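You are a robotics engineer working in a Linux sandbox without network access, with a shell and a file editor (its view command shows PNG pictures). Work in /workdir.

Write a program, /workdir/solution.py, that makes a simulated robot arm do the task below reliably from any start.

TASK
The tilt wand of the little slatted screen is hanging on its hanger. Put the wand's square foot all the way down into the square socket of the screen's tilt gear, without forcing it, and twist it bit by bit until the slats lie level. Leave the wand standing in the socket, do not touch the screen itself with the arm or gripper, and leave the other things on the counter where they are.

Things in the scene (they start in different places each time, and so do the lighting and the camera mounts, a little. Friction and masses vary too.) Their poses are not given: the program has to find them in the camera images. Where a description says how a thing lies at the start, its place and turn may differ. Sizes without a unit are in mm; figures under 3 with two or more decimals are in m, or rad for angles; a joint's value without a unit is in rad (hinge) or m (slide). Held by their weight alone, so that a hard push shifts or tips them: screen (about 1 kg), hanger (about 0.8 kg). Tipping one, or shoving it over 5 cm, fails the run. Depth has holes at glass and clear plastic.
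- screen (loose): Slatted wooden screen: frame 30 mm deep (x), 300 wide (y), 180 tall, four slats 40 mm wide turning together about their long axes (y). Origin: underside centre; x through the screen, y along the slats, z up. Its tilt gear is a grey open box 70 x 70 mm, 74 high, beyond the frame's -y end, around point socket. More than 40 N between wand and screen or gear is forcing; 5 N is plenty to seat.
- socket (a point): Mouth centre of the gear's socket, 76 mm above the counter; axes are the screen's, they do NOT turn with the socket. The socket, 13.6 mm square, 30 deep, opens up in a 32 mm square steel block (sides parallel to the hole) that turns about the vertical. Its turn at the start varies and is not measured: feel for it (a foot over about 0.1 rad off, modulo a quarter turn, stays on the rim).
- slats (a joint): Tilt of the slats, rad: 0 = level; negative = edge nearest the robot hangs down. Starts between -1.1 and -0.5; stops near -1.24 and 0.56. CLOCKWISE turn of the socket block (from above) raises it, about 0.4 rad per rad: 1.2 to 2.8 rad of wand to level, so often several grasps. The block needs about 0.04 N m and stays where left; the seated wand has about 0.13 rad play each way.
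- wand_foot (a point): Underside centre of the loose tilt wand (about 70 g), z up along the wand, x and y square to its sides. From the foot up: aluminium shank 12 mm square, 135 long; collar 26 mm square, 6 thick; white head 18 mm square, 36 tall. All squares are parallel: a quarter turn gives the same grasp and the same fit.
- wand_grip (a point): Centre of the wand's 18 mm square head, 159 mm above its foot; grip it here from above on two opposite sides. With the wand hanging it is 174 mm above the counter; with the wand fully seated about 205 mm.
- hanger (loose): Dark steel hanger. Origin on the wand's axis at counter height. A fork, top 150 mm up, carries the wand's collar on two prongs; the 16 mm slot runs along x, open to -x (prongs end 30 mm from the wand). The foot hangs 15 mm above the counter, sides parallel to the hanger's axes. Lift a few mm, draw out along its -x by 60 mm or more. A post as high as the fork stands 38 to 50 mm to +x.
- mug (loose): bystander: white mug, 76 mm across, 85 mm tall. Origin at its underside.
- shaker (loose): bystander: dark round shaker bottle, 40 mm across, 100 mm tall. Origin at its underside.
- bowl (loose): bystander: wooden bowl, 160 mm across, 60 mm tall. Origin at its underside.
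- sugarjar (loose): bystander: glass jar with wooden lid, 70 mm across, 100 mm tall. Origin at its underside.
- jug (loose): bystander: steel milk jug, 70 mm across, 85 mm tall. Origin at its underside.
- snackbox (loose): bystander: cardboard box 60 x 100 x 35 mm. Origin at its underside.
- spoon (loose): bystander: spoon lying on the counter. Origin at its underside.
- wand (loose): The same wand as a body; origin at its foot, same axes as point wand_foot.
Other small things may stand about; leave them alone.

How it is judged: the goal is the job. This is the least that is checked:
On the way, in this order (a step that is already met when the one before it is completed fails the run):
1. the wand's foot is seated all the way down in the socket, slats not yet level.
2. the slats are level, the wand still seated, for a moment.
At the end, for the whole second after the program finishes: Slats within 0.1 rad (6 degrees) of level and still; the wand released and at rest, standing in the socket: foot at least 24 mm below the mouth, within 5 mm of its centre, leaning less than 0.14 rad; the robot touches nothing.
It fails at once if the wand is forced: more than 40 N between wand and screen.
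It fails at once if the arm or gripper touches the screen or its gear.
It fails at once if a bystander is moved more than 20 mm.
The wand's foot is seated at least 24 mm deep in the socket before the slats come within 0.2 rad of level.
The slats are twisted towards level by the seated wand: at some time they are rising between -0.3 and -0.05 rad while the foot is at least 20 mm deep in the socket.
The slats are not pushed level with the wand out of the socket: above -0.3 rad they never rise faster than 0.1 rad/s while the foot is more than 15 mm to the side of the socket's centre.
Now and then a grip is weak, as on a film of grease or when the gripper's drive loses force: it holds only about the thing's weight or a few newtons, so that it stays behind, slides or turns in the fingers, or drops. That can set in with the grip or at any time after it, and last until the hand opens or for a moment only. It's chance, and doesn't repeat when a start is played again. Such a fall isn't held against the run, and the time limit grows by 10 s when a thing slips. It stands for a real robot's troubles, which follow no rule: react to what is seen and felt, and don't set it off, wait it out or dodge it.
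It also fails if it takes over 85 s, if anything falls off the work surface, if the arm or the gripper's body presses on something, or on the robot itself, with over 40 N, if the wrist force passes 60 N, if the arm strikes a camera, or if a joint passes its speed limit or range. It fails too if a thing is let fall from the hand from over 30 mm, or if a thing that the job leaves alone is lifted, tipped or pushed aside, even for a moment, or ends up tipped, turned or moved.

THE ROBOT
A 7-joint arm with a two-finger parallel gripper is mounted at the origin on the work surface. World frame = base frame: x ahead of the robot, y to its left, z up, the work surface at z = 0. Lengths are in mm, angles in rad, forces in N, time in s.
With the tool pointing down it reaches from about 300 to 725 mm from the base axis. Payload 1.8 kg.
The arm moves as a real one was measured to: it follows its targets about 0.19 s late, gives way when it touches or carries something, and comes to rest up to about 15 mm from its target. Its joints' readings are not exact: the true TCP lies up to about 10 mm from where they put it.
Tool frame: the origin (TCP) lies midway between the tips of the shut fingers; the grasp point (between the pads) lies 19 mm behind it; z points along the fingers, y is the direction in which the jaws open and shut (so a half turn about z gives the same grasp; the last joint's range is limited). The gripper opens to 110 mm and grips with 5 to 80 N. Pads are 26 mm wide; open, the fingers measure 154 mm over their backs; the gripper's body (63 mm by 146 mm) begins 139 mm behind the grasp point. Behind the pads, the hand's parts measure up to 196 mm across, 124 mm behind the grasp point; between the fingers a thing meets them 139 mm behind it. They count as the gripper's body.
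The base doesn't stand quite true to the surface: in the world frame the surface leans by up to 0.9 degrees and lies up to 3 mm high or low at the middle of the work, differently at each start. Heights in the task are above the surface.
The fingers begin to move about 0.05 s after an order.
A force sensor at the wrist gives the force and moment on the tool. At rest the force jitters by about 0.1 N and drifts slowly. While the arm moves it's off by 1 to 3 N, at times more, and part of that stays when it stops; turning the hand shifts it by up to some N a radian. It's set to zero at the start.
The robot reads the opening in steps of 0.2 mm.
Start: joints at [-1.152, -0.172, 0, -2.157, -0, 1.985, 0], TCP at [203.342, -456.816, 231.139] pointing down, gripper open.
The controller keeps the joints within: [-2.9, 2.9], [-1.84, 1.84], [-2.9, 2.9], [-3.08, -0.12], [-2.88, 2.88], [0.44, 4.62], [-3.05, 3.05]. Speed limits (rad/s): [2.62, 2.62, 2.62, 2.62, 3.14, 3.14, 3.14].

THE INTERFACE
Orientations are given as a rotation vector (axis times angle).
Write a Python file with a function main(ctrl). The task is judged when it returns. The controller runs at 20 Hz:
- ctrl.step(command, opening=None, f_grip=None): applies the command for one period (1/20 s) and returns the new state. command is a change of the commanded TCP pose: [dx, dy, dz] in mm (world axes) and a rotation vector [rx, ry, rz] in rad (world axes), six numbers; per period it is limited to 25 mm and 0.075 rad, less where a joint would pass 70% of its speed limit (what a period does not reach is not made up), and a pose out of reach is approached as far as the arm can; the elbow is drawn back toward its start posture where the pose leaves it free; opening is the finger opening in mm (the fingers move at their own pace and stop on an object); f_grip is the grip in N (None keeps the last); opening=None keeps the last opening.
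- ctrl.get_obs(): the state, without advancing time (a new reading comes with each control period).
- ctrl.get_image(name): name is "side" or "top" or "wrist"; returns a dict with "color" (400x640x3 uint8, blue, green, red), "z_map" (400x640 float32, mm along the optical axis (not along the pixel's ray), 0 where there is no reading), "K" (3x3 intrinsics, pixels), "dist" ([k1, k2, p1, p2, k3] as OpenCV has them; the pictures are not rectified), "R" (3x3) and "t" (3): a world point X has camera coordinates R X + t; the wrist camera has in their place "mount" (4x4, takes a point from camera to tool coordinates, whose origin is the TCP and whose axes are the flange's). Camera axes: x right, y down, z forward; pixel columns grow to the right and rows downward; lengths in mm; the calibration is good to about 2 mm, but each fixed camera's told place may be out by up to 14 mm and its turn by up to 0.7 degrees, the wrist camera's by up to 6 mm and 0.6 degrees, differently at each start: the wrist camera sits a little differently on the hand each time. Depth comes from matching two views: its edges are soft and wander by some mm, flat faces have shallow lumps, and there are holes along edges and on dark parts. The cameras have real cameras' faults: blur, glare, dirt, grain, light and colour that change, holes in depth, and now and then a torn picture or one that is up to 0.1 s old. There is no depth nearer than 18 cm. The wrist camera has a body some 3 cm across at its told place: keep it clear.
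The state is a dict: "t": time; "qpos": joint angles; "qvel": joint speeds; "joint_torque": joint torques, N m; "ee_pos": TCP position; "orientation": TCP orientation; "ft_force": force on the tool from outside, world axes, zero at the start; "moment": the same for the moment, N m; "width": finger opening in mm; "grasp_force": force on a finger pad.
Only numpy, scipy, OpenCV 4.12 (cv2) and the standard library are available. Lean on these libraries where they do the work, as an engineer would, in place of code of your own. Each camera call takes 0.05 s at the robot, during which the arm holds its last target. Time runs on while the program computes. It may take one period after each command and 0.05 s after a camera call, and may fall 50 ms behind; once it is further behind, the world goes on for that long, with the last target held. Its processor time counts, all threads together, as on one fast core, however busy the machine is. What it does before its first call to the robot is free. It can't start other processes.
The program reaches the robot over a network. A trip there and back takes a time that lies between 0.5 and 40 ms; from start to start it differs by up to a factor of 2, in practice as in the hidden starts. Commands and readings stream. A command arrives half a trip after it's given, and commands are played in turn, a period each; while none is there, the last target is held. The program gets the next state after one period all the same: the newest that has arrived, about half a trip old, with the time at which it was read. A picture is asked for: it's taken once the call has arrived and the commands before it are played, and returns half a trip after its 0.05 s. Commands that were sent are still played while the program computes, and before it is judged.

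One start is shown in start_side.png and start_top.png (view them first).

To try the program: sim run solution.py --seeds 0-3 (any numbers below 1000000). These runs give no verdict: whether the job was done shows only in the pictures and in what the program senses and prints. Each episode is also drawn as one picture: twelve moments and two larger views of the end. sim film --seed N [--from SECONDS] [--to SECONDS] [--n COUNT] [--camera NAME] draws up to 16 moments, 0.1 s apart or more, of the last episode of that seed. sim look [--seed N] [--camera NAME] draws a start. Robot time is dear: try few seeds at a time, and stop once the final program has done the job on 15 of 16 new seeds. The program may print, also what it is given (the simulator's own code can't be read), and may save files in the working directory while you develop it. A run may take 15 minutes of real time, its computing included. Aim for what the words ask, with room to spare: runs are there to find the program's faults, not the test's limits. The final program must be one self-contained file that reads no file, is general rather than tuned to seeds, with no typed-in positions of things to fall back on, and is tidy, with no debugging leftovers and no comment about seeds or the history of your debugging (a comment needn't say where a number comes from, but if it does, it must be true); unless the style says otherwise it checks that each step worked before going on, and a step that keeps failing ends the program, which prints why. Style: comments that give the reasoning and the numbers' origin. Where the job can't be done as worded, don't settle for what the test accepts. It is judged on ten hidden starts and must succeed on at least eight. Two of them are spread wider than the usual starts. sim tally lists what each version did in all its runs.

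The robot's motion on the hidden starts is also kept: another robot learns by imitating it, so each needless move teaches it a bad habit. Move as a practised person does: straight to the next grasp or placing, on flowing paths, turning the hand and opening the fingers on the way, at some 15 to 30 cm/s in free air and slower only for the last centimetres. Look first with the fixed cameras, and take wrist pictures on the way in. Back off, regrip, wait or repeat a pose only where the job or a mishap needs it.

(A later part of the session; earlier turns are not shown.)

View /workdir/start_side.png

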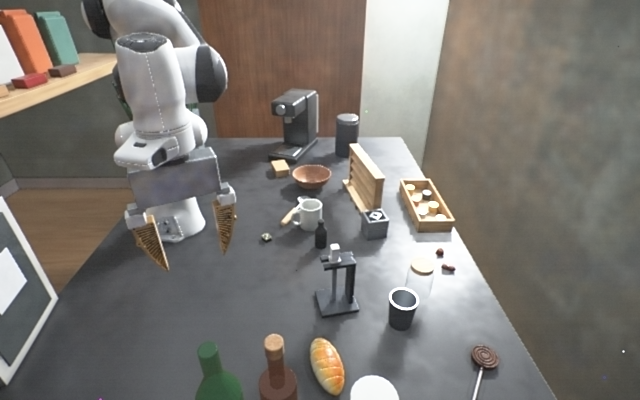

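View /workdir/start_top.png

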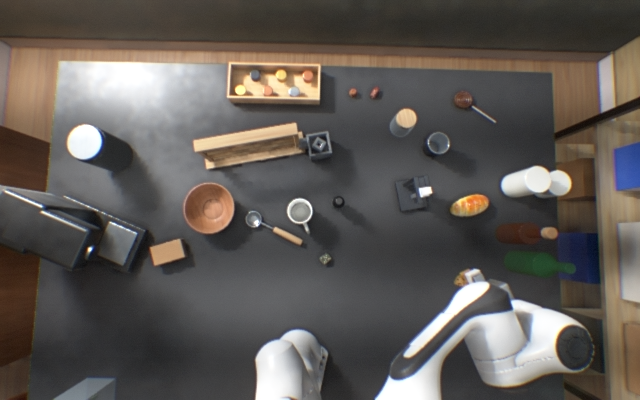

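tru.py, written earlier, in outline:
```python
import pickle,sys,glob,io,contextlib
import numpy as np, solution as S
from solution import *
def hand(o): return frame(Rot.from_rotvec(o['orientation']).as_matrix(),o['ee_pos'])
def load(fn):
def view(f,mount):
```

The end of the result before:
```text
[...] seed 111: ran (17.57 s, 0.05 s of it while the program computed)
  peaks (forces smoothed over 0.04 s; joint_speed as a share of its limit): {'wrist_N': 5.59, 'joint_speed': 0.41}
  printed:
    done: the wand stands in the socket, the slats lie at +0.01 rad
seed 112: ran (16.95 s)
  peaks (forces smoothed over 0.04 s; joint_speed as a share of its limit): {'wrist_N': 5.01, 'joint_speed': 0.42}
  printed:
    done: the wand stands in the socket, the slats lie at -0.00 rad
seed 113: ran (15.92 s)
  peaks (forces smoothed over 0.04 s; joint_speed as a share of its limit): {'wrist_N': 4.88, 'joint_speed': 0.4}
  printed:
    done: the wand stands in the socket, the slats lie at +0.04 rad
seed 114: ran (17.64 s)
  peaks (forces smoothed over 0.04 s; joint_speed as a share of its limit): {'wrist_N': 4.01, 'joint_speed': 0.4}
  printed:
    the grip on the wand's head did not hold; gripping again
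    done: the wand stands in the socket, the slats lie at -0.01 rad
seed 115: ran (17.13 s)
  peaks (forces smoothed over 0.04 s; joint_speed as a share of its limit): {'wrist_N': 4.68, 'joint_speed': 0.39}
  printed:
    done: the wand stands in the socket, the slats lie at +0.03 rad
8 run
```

```bash
cd /workdir && python3 - <<'E'
import cv2,glob,numpy as np
W=[];D=[]
for s in range(100,116):
    im=cv2.imread(sorted(glob.glob(f'pics/film_*_{s}.png'))[-1])
    w=cv2.resize(im[715:1075,0:300],(400,480));w=np.uint8(np.clip(w*(120/w.mean()),0,255));cv2.putText(w,str(s),(320,25),0,.8,(0,255,255),2);W.append(w)
    a,b=(cv2.cvtColor(x,cv2.COLOR_BGR2GRAY).astype(np.float32)[75:225,90:290] for x in (im[0:225,0:300],im[450:675,900:1200]))
    a,b=a*110/a.mean(),b*110/b.mean();D.append(cv2.resize(np.uint8(np.dstack([b,b,a]).clip(0,255)),None,fx=2.4,fy=2.4,interpolation=cv2.INTER_CUBIC))
cv2.imwrite('a.png',np.vstack([np.hstack(W[i:i+4]) for i in range(0,16,4)]))
cv2.imwrite('b.png',np.vstack([np.hstack(D[i:i+4]) for i in range(0,16,4)]))
E
sim tally | tail -40; grep -n "open(\|seed\|pickle" solution.py
```

View /workdir/a.png

View /workdir/b.png

```text
versions 1-5: 26 runs
version 6, run.py: 6 runs, on seeds 20-25; peak wrist force 2 N, highest fall 129 mm, largest shift of a thing to be left alone 8 mm
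version 7, run.py: 4 runs, on seeds 30-33; peak wrist force 6 N, highest fall 6 mm, largest shift of a thing to be left alone 0 mm
version 8, run.py: 6 runs, on seeds 20-25; peak wrist force 6 N, highest fall 102 mm, largest shift of a thing to be left alone 2 mm
version 9, run.py: 3 runs, on seeds 20,24-25; peak wrist force 5 N, highest fall 92 mm, largest shift of a thing to be left alone 2 mm
version 10, run.py: 4 runs, on seeds 26-29; peak wrist force 6 N, highest fall 132 mm, largest shift of a thing to be left alone 0 mm
version 11, run.py: 3 runs, on seeds 24,26,29; peak wrist force 6 N, highest fall 103 mm, largest shift of a thing to be left alone 133 mm
version 12, run.py: 3 runs, on seeds 40-42; peak wrist force 5 N, highest fall 0 mm, largest shift of a thing to be left alone 0 mm
version 13, run.py: 3 runs, on seeds 43-45; peak wrist force 5 N, highest fall 7 mm, largest shift of a thing to be left alone 0 mm
version 14, run.py: 4 runs, on seeds 43-46; peak wrist force 28 N, highest fall 147 mm, largest shift of a thing to be left alone 0 mm
version 15, run.py: 4 runs, on seeds 43-46; peak wrist force 5 N, highest fall 147 mm, largest shift of a thing to be left alone 0 mm
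version 16, run.py: 2 runs, on seeds 47-48; peak wrist force 5 N, highest fall 0 mm, largest shift of a thing to be left alone 0 mm
version 17, solution.py as it stands: 16 runs, on seeds 100-115; peak wrist force 6 N, highest fall 0 mm, largest shift of a thing to be left alone 0 mm
884:    def open(self, width=40):
923:            self.open(opening)
1020:                self.open(30)
1040:        self.open()
1072:        self.open(60)
1162:        self.open()
```

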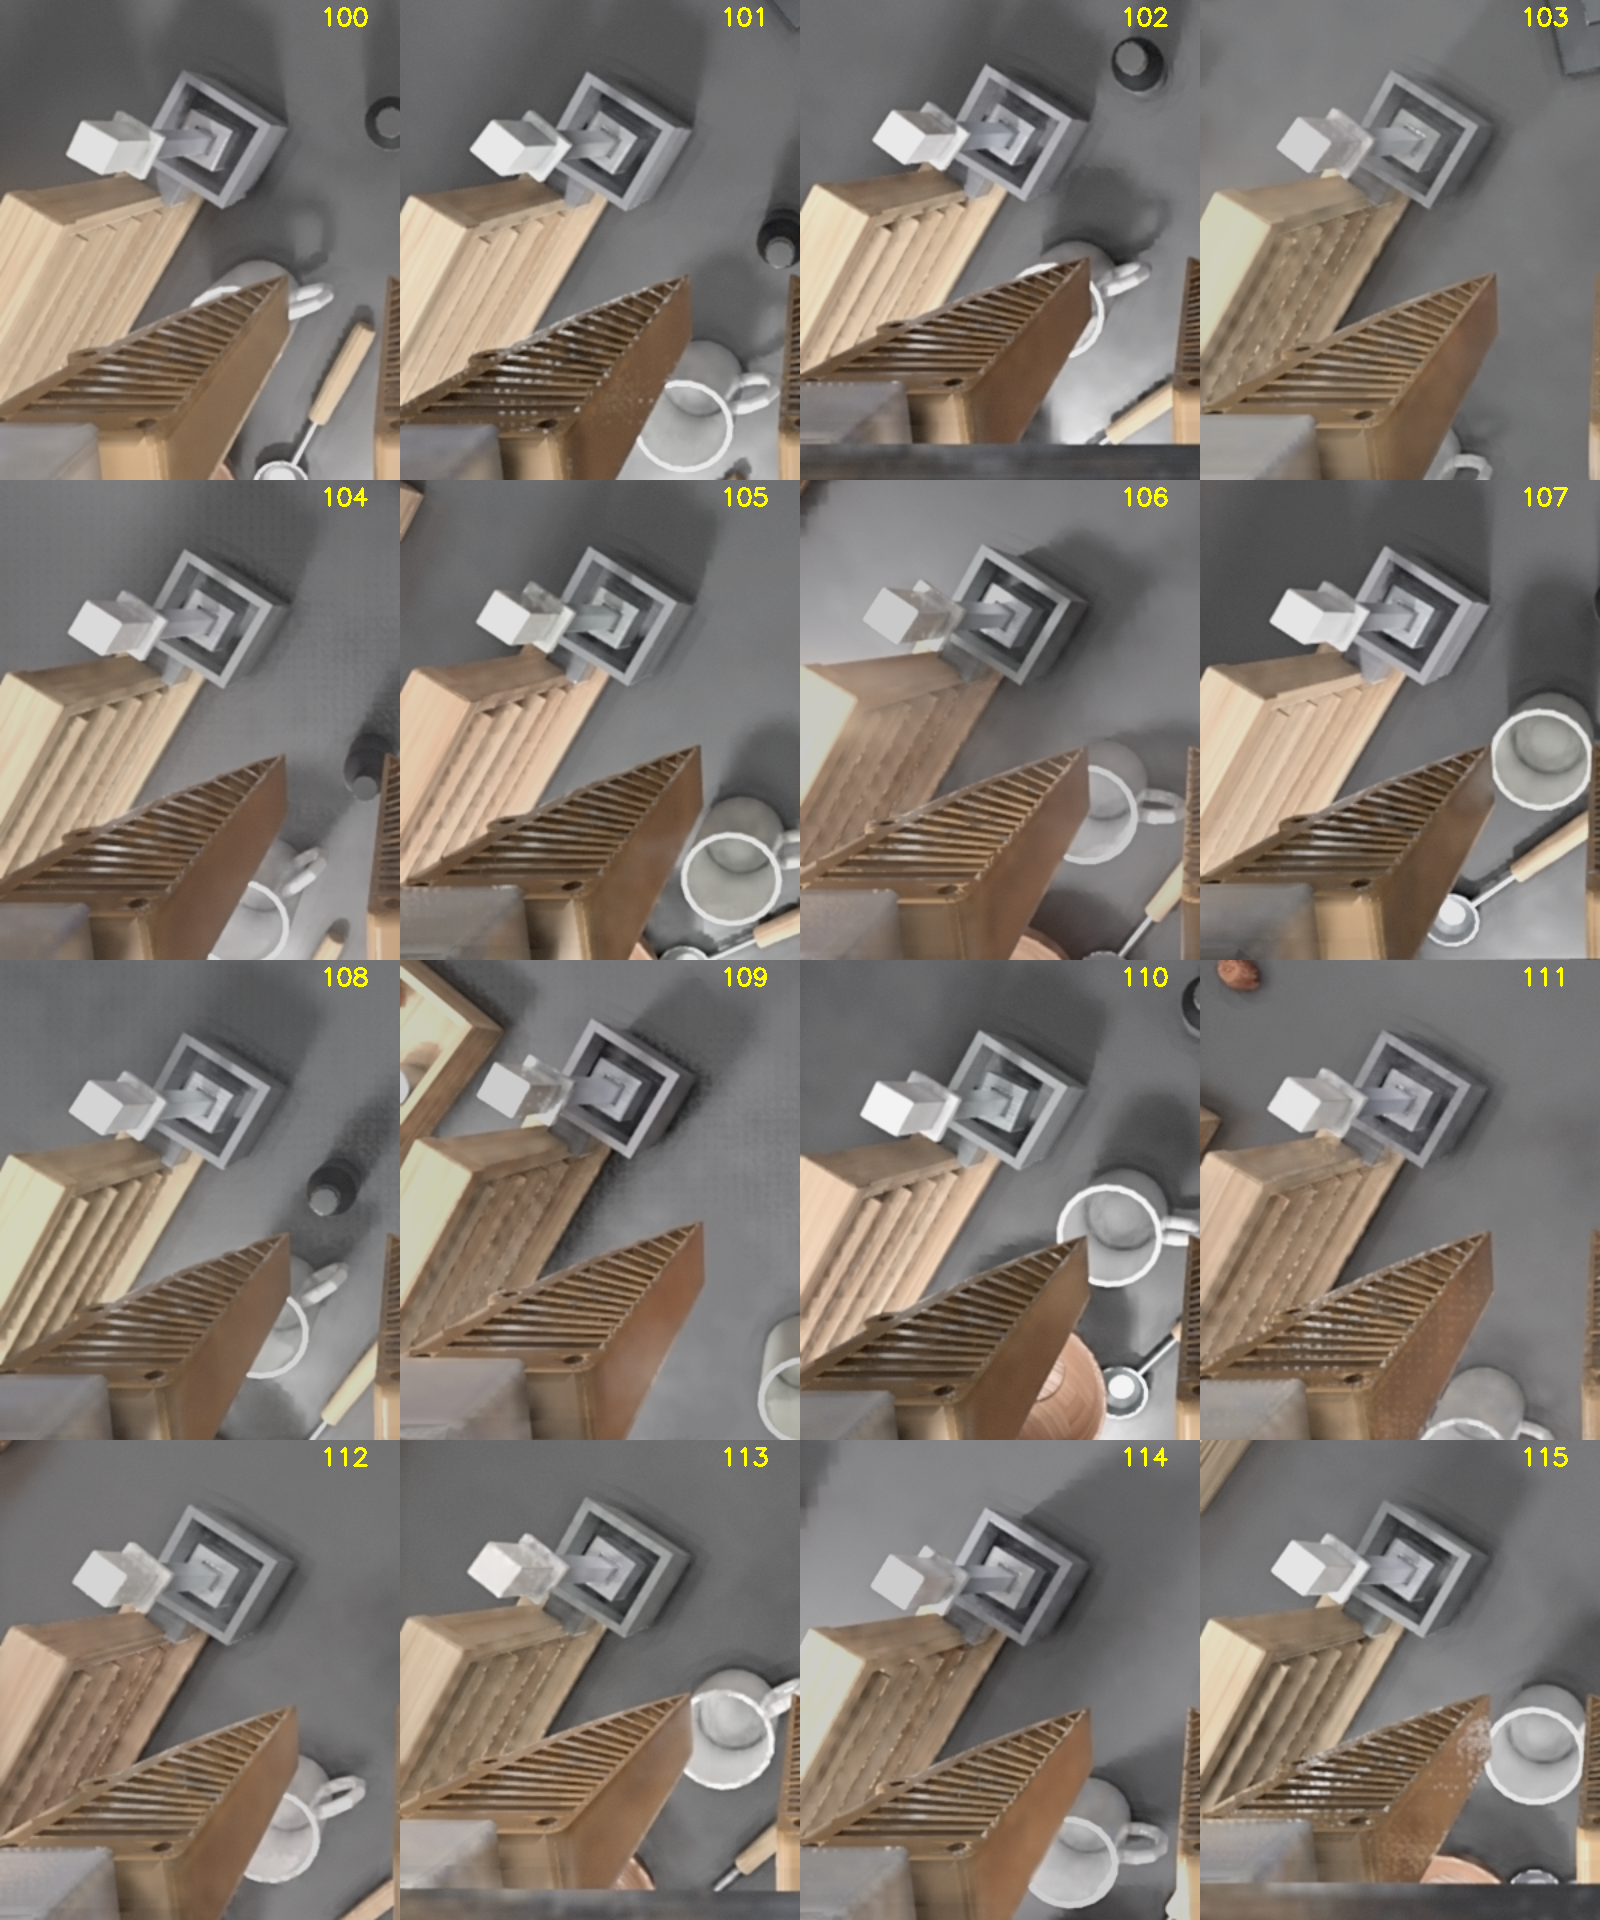

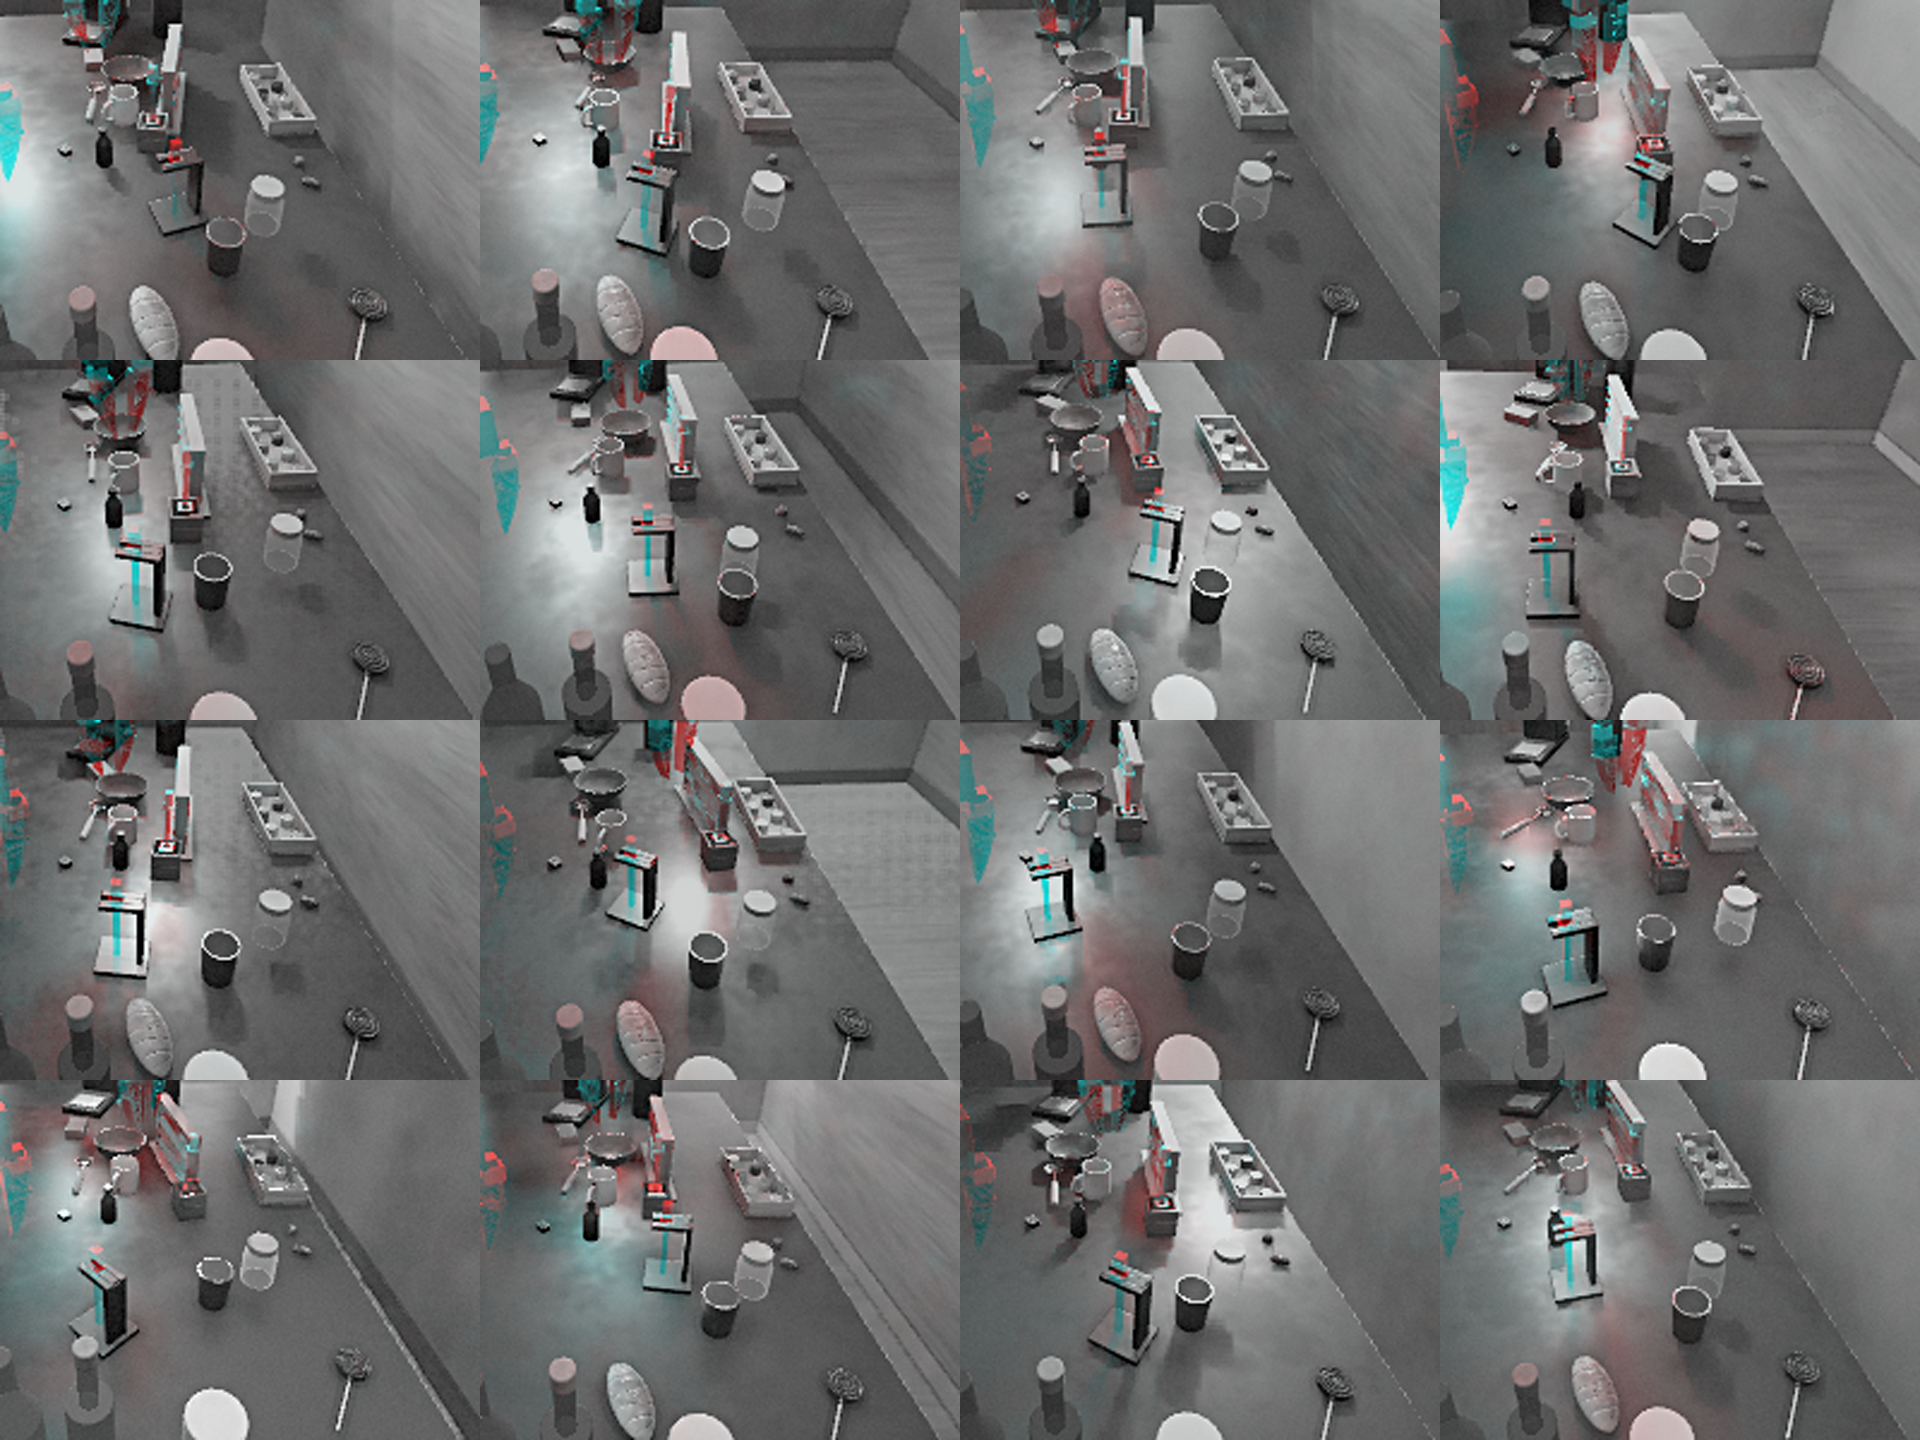

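```bash
cd /workdir && python3 - <<'E'
import cv2,glob,os,numpy as np
rows=[]
for s in (24,26,29):
    fn=max(glob.glob(f'pics/film_*_{s}.png'),key=os.path.getmtime);print(fn);im=cv2.imread(fn)
    rows.append(np.hstack([cv2.resize(x[50:225,50:270],None,fx=3,fy=3,interpolation=cv2.INTER_CUBIC) for x in (im[0:225,0:300],im[0:225,900:1200],im[450:675,900:1200])]))
cv2.imwrite('a.png',np.vstack(rows))
E
```

View /workdir/a.png

```text
pics/film_52_24.png
pics/film_52_26.png
pics/film_52_29.png
```

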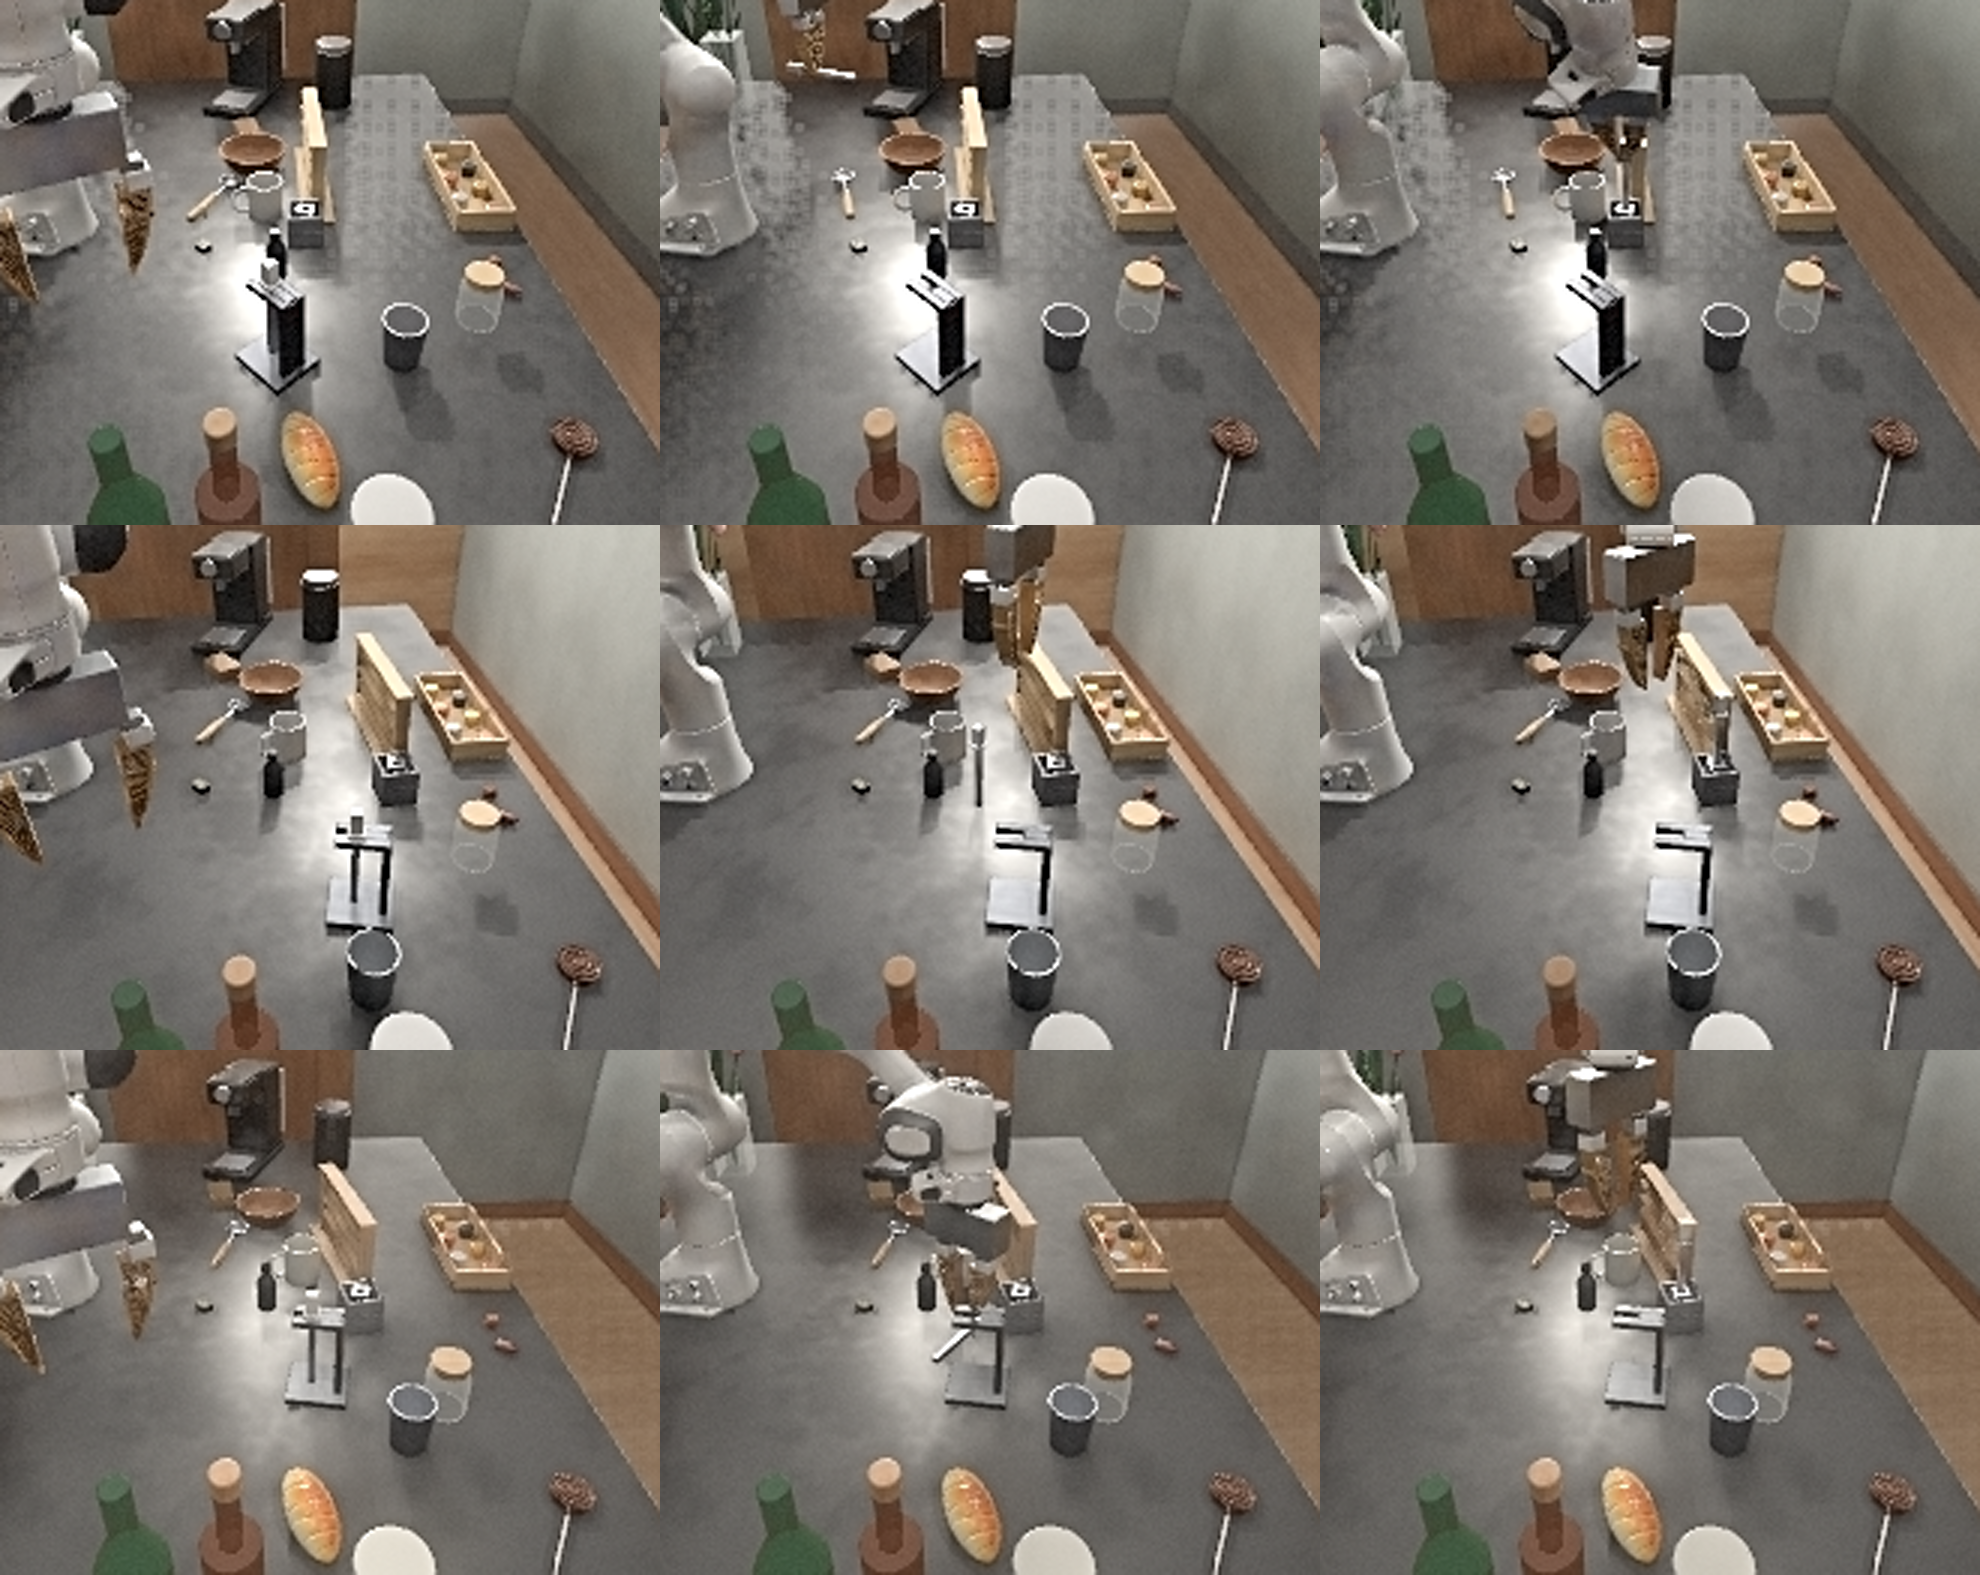

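```bash
cd /workdir && sim film --seed 24 --from 5.5 --to 13 --n 16 && python3 - <<'E'
import cv2,glob,os,numpy as np
im=cv2.imread(max(glob.glob('pics/part_*_24.png'),key=os.path.getmtime))
T=[cv2.resize(im[r*225+85:r*225+155,c*300+80:c*300+170],None,fx=5,fy=5,interpolation=cv2.INTER_CUBIC) for r in range(4) for c in range(4)]
for i,t in enumerate(T): cv2.putText(t,'%.1f'%(5.5+i*.5),(5,25),0,.8,(0,255,255),2)
cv2.imwrite('a.png',np.vstack([np.hstack(T[i:i+4]) for i in range(0,16,4)]))
E
```

View /workdir/a.png

```text
picture: /workdir/pics/part_1_24.png
```

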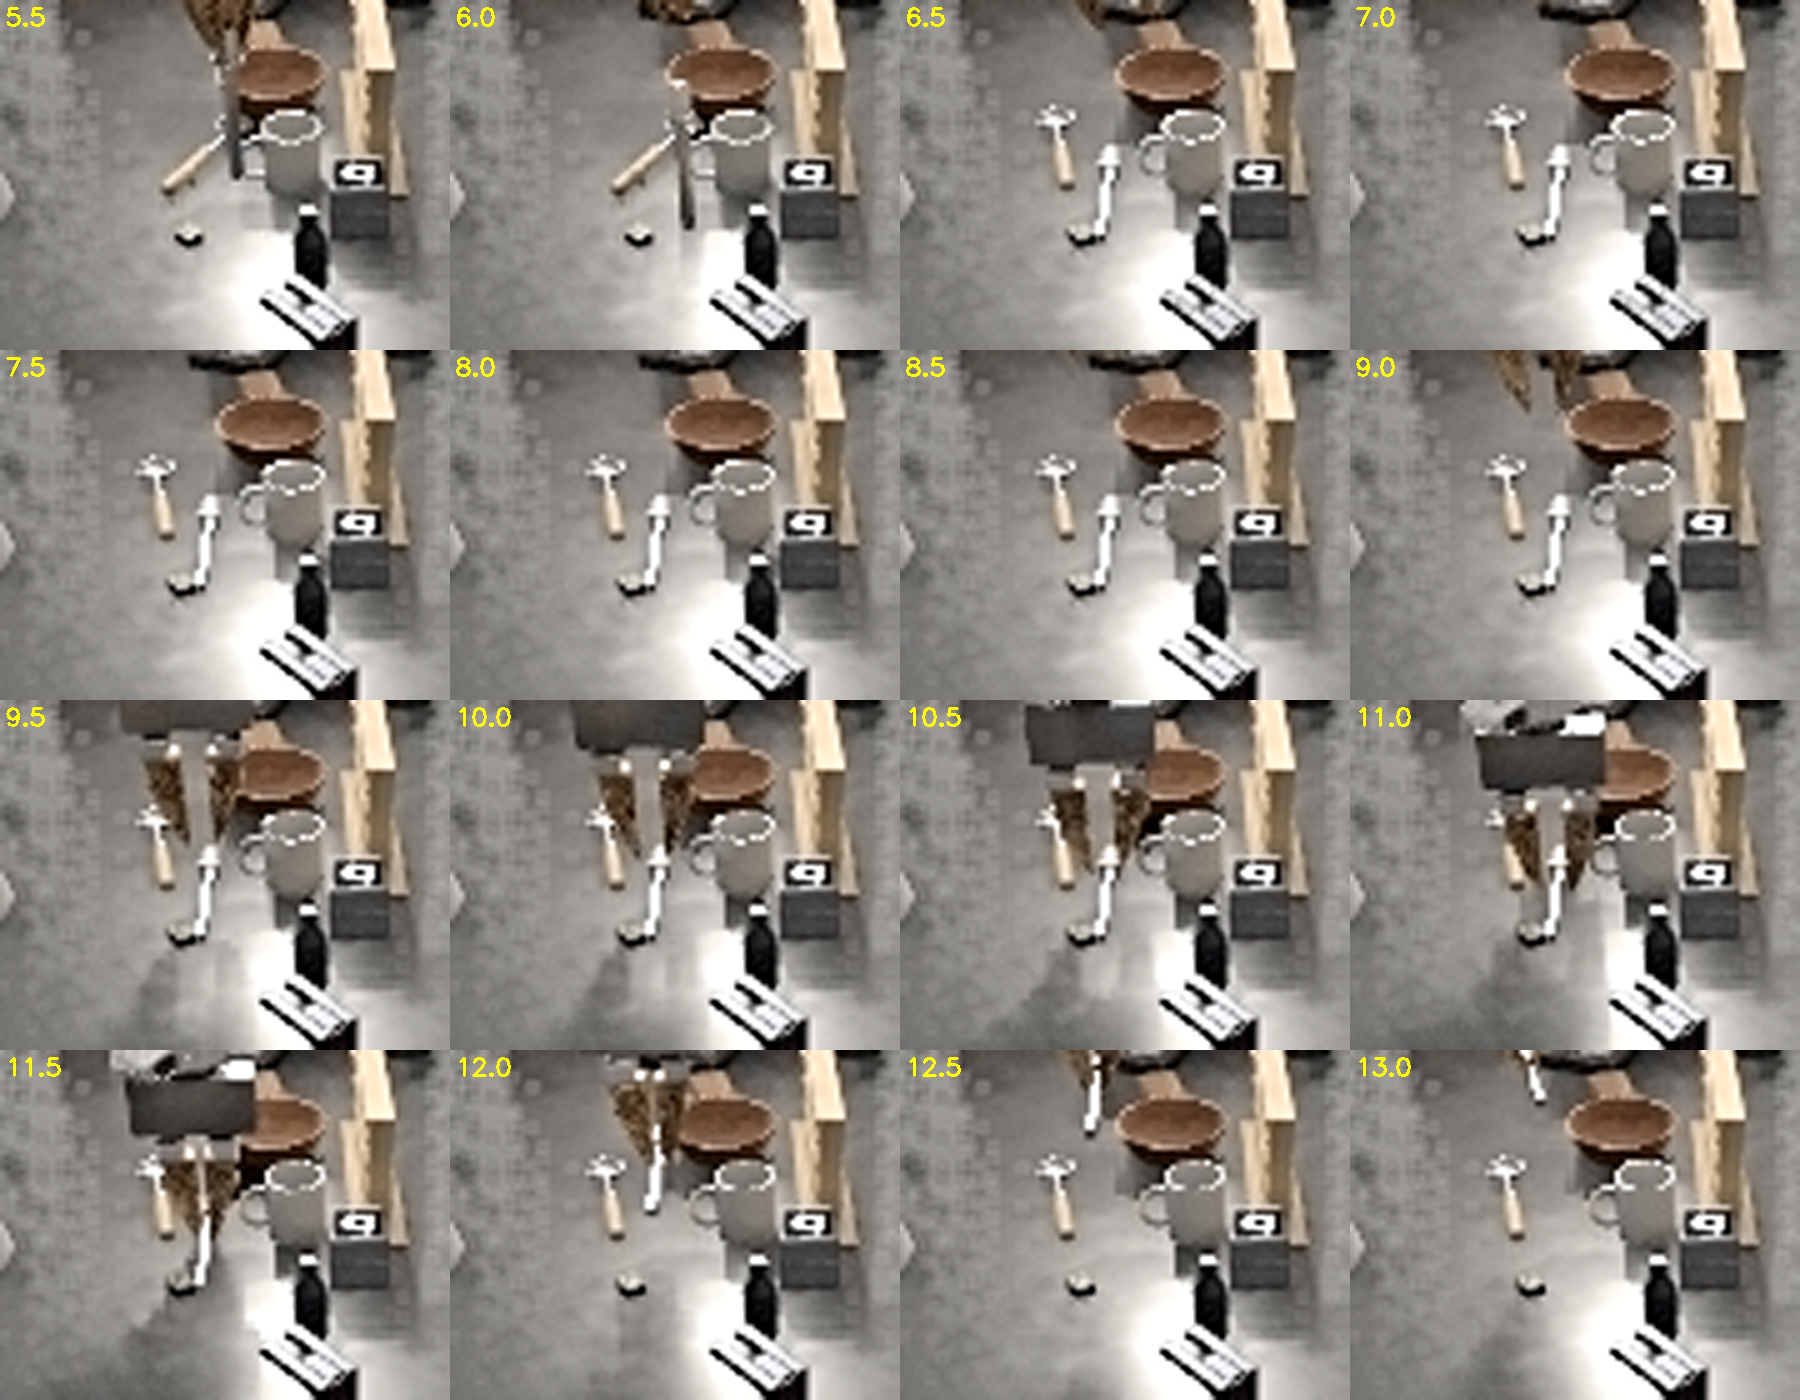

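```bash
cd /workdir && cat > v33.py <<'E'
from tru import *
from unittest.mock import MagicMock
for fn,t in (('w4_33653',8.7),('w4_34328',7.4),('d1_49731',10.5),('w4_21117',8),('d4_09745',8.9)):
    d,mount,h,g=load(f'data/{fn}.pkl');f=next(f for f in d['ims'] if f['name']=='wrist' and f['obs']['t']>t and f['obs']['width']>50)
    J=Job.__new__(Job);J.arm=MagicMock();J.arm.goal=np.r_[f['obs']['ee_pos'],0,0,0];J.hanger=h;J.gear=np.r_[g,0]
    v=view(f,mount);J.counter=v.counter;J.look=lambda:v;J.clutter=np.empty((0,3));J.top_offset=np.zeros(3)
    J.arm.picture.return_value=(d['ims'][0],None);J.look_from_top()
    try: print(fn,J.seek(),J.wand,J.has_room(*J.wand))
    except Failure as e: print(fn,'stop:',e)
E
OMP_NUM_THREADS=1 python3 v33.py; sim tally | tail -1
```

```text
w4_33653 upright [551.92  -84.966   2.147] False
w4_34328 lying [ 627.814 -208.929   -2.516] False
d1_49731 upright [ 524.82  -110.8      3.019] False
w4_21117 stop: the wand is not on the hanger or in the socket, nor upright or flat on the counter
d4_09745 lying [ 527.786 -158.443   -2.315] False
version 17, solution.py as it stands: 16 runs, on seeds 100-115; peak wrist force 6 N, highest fall 0 mm, largest shift of a thing to be left alone 0 mm
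```

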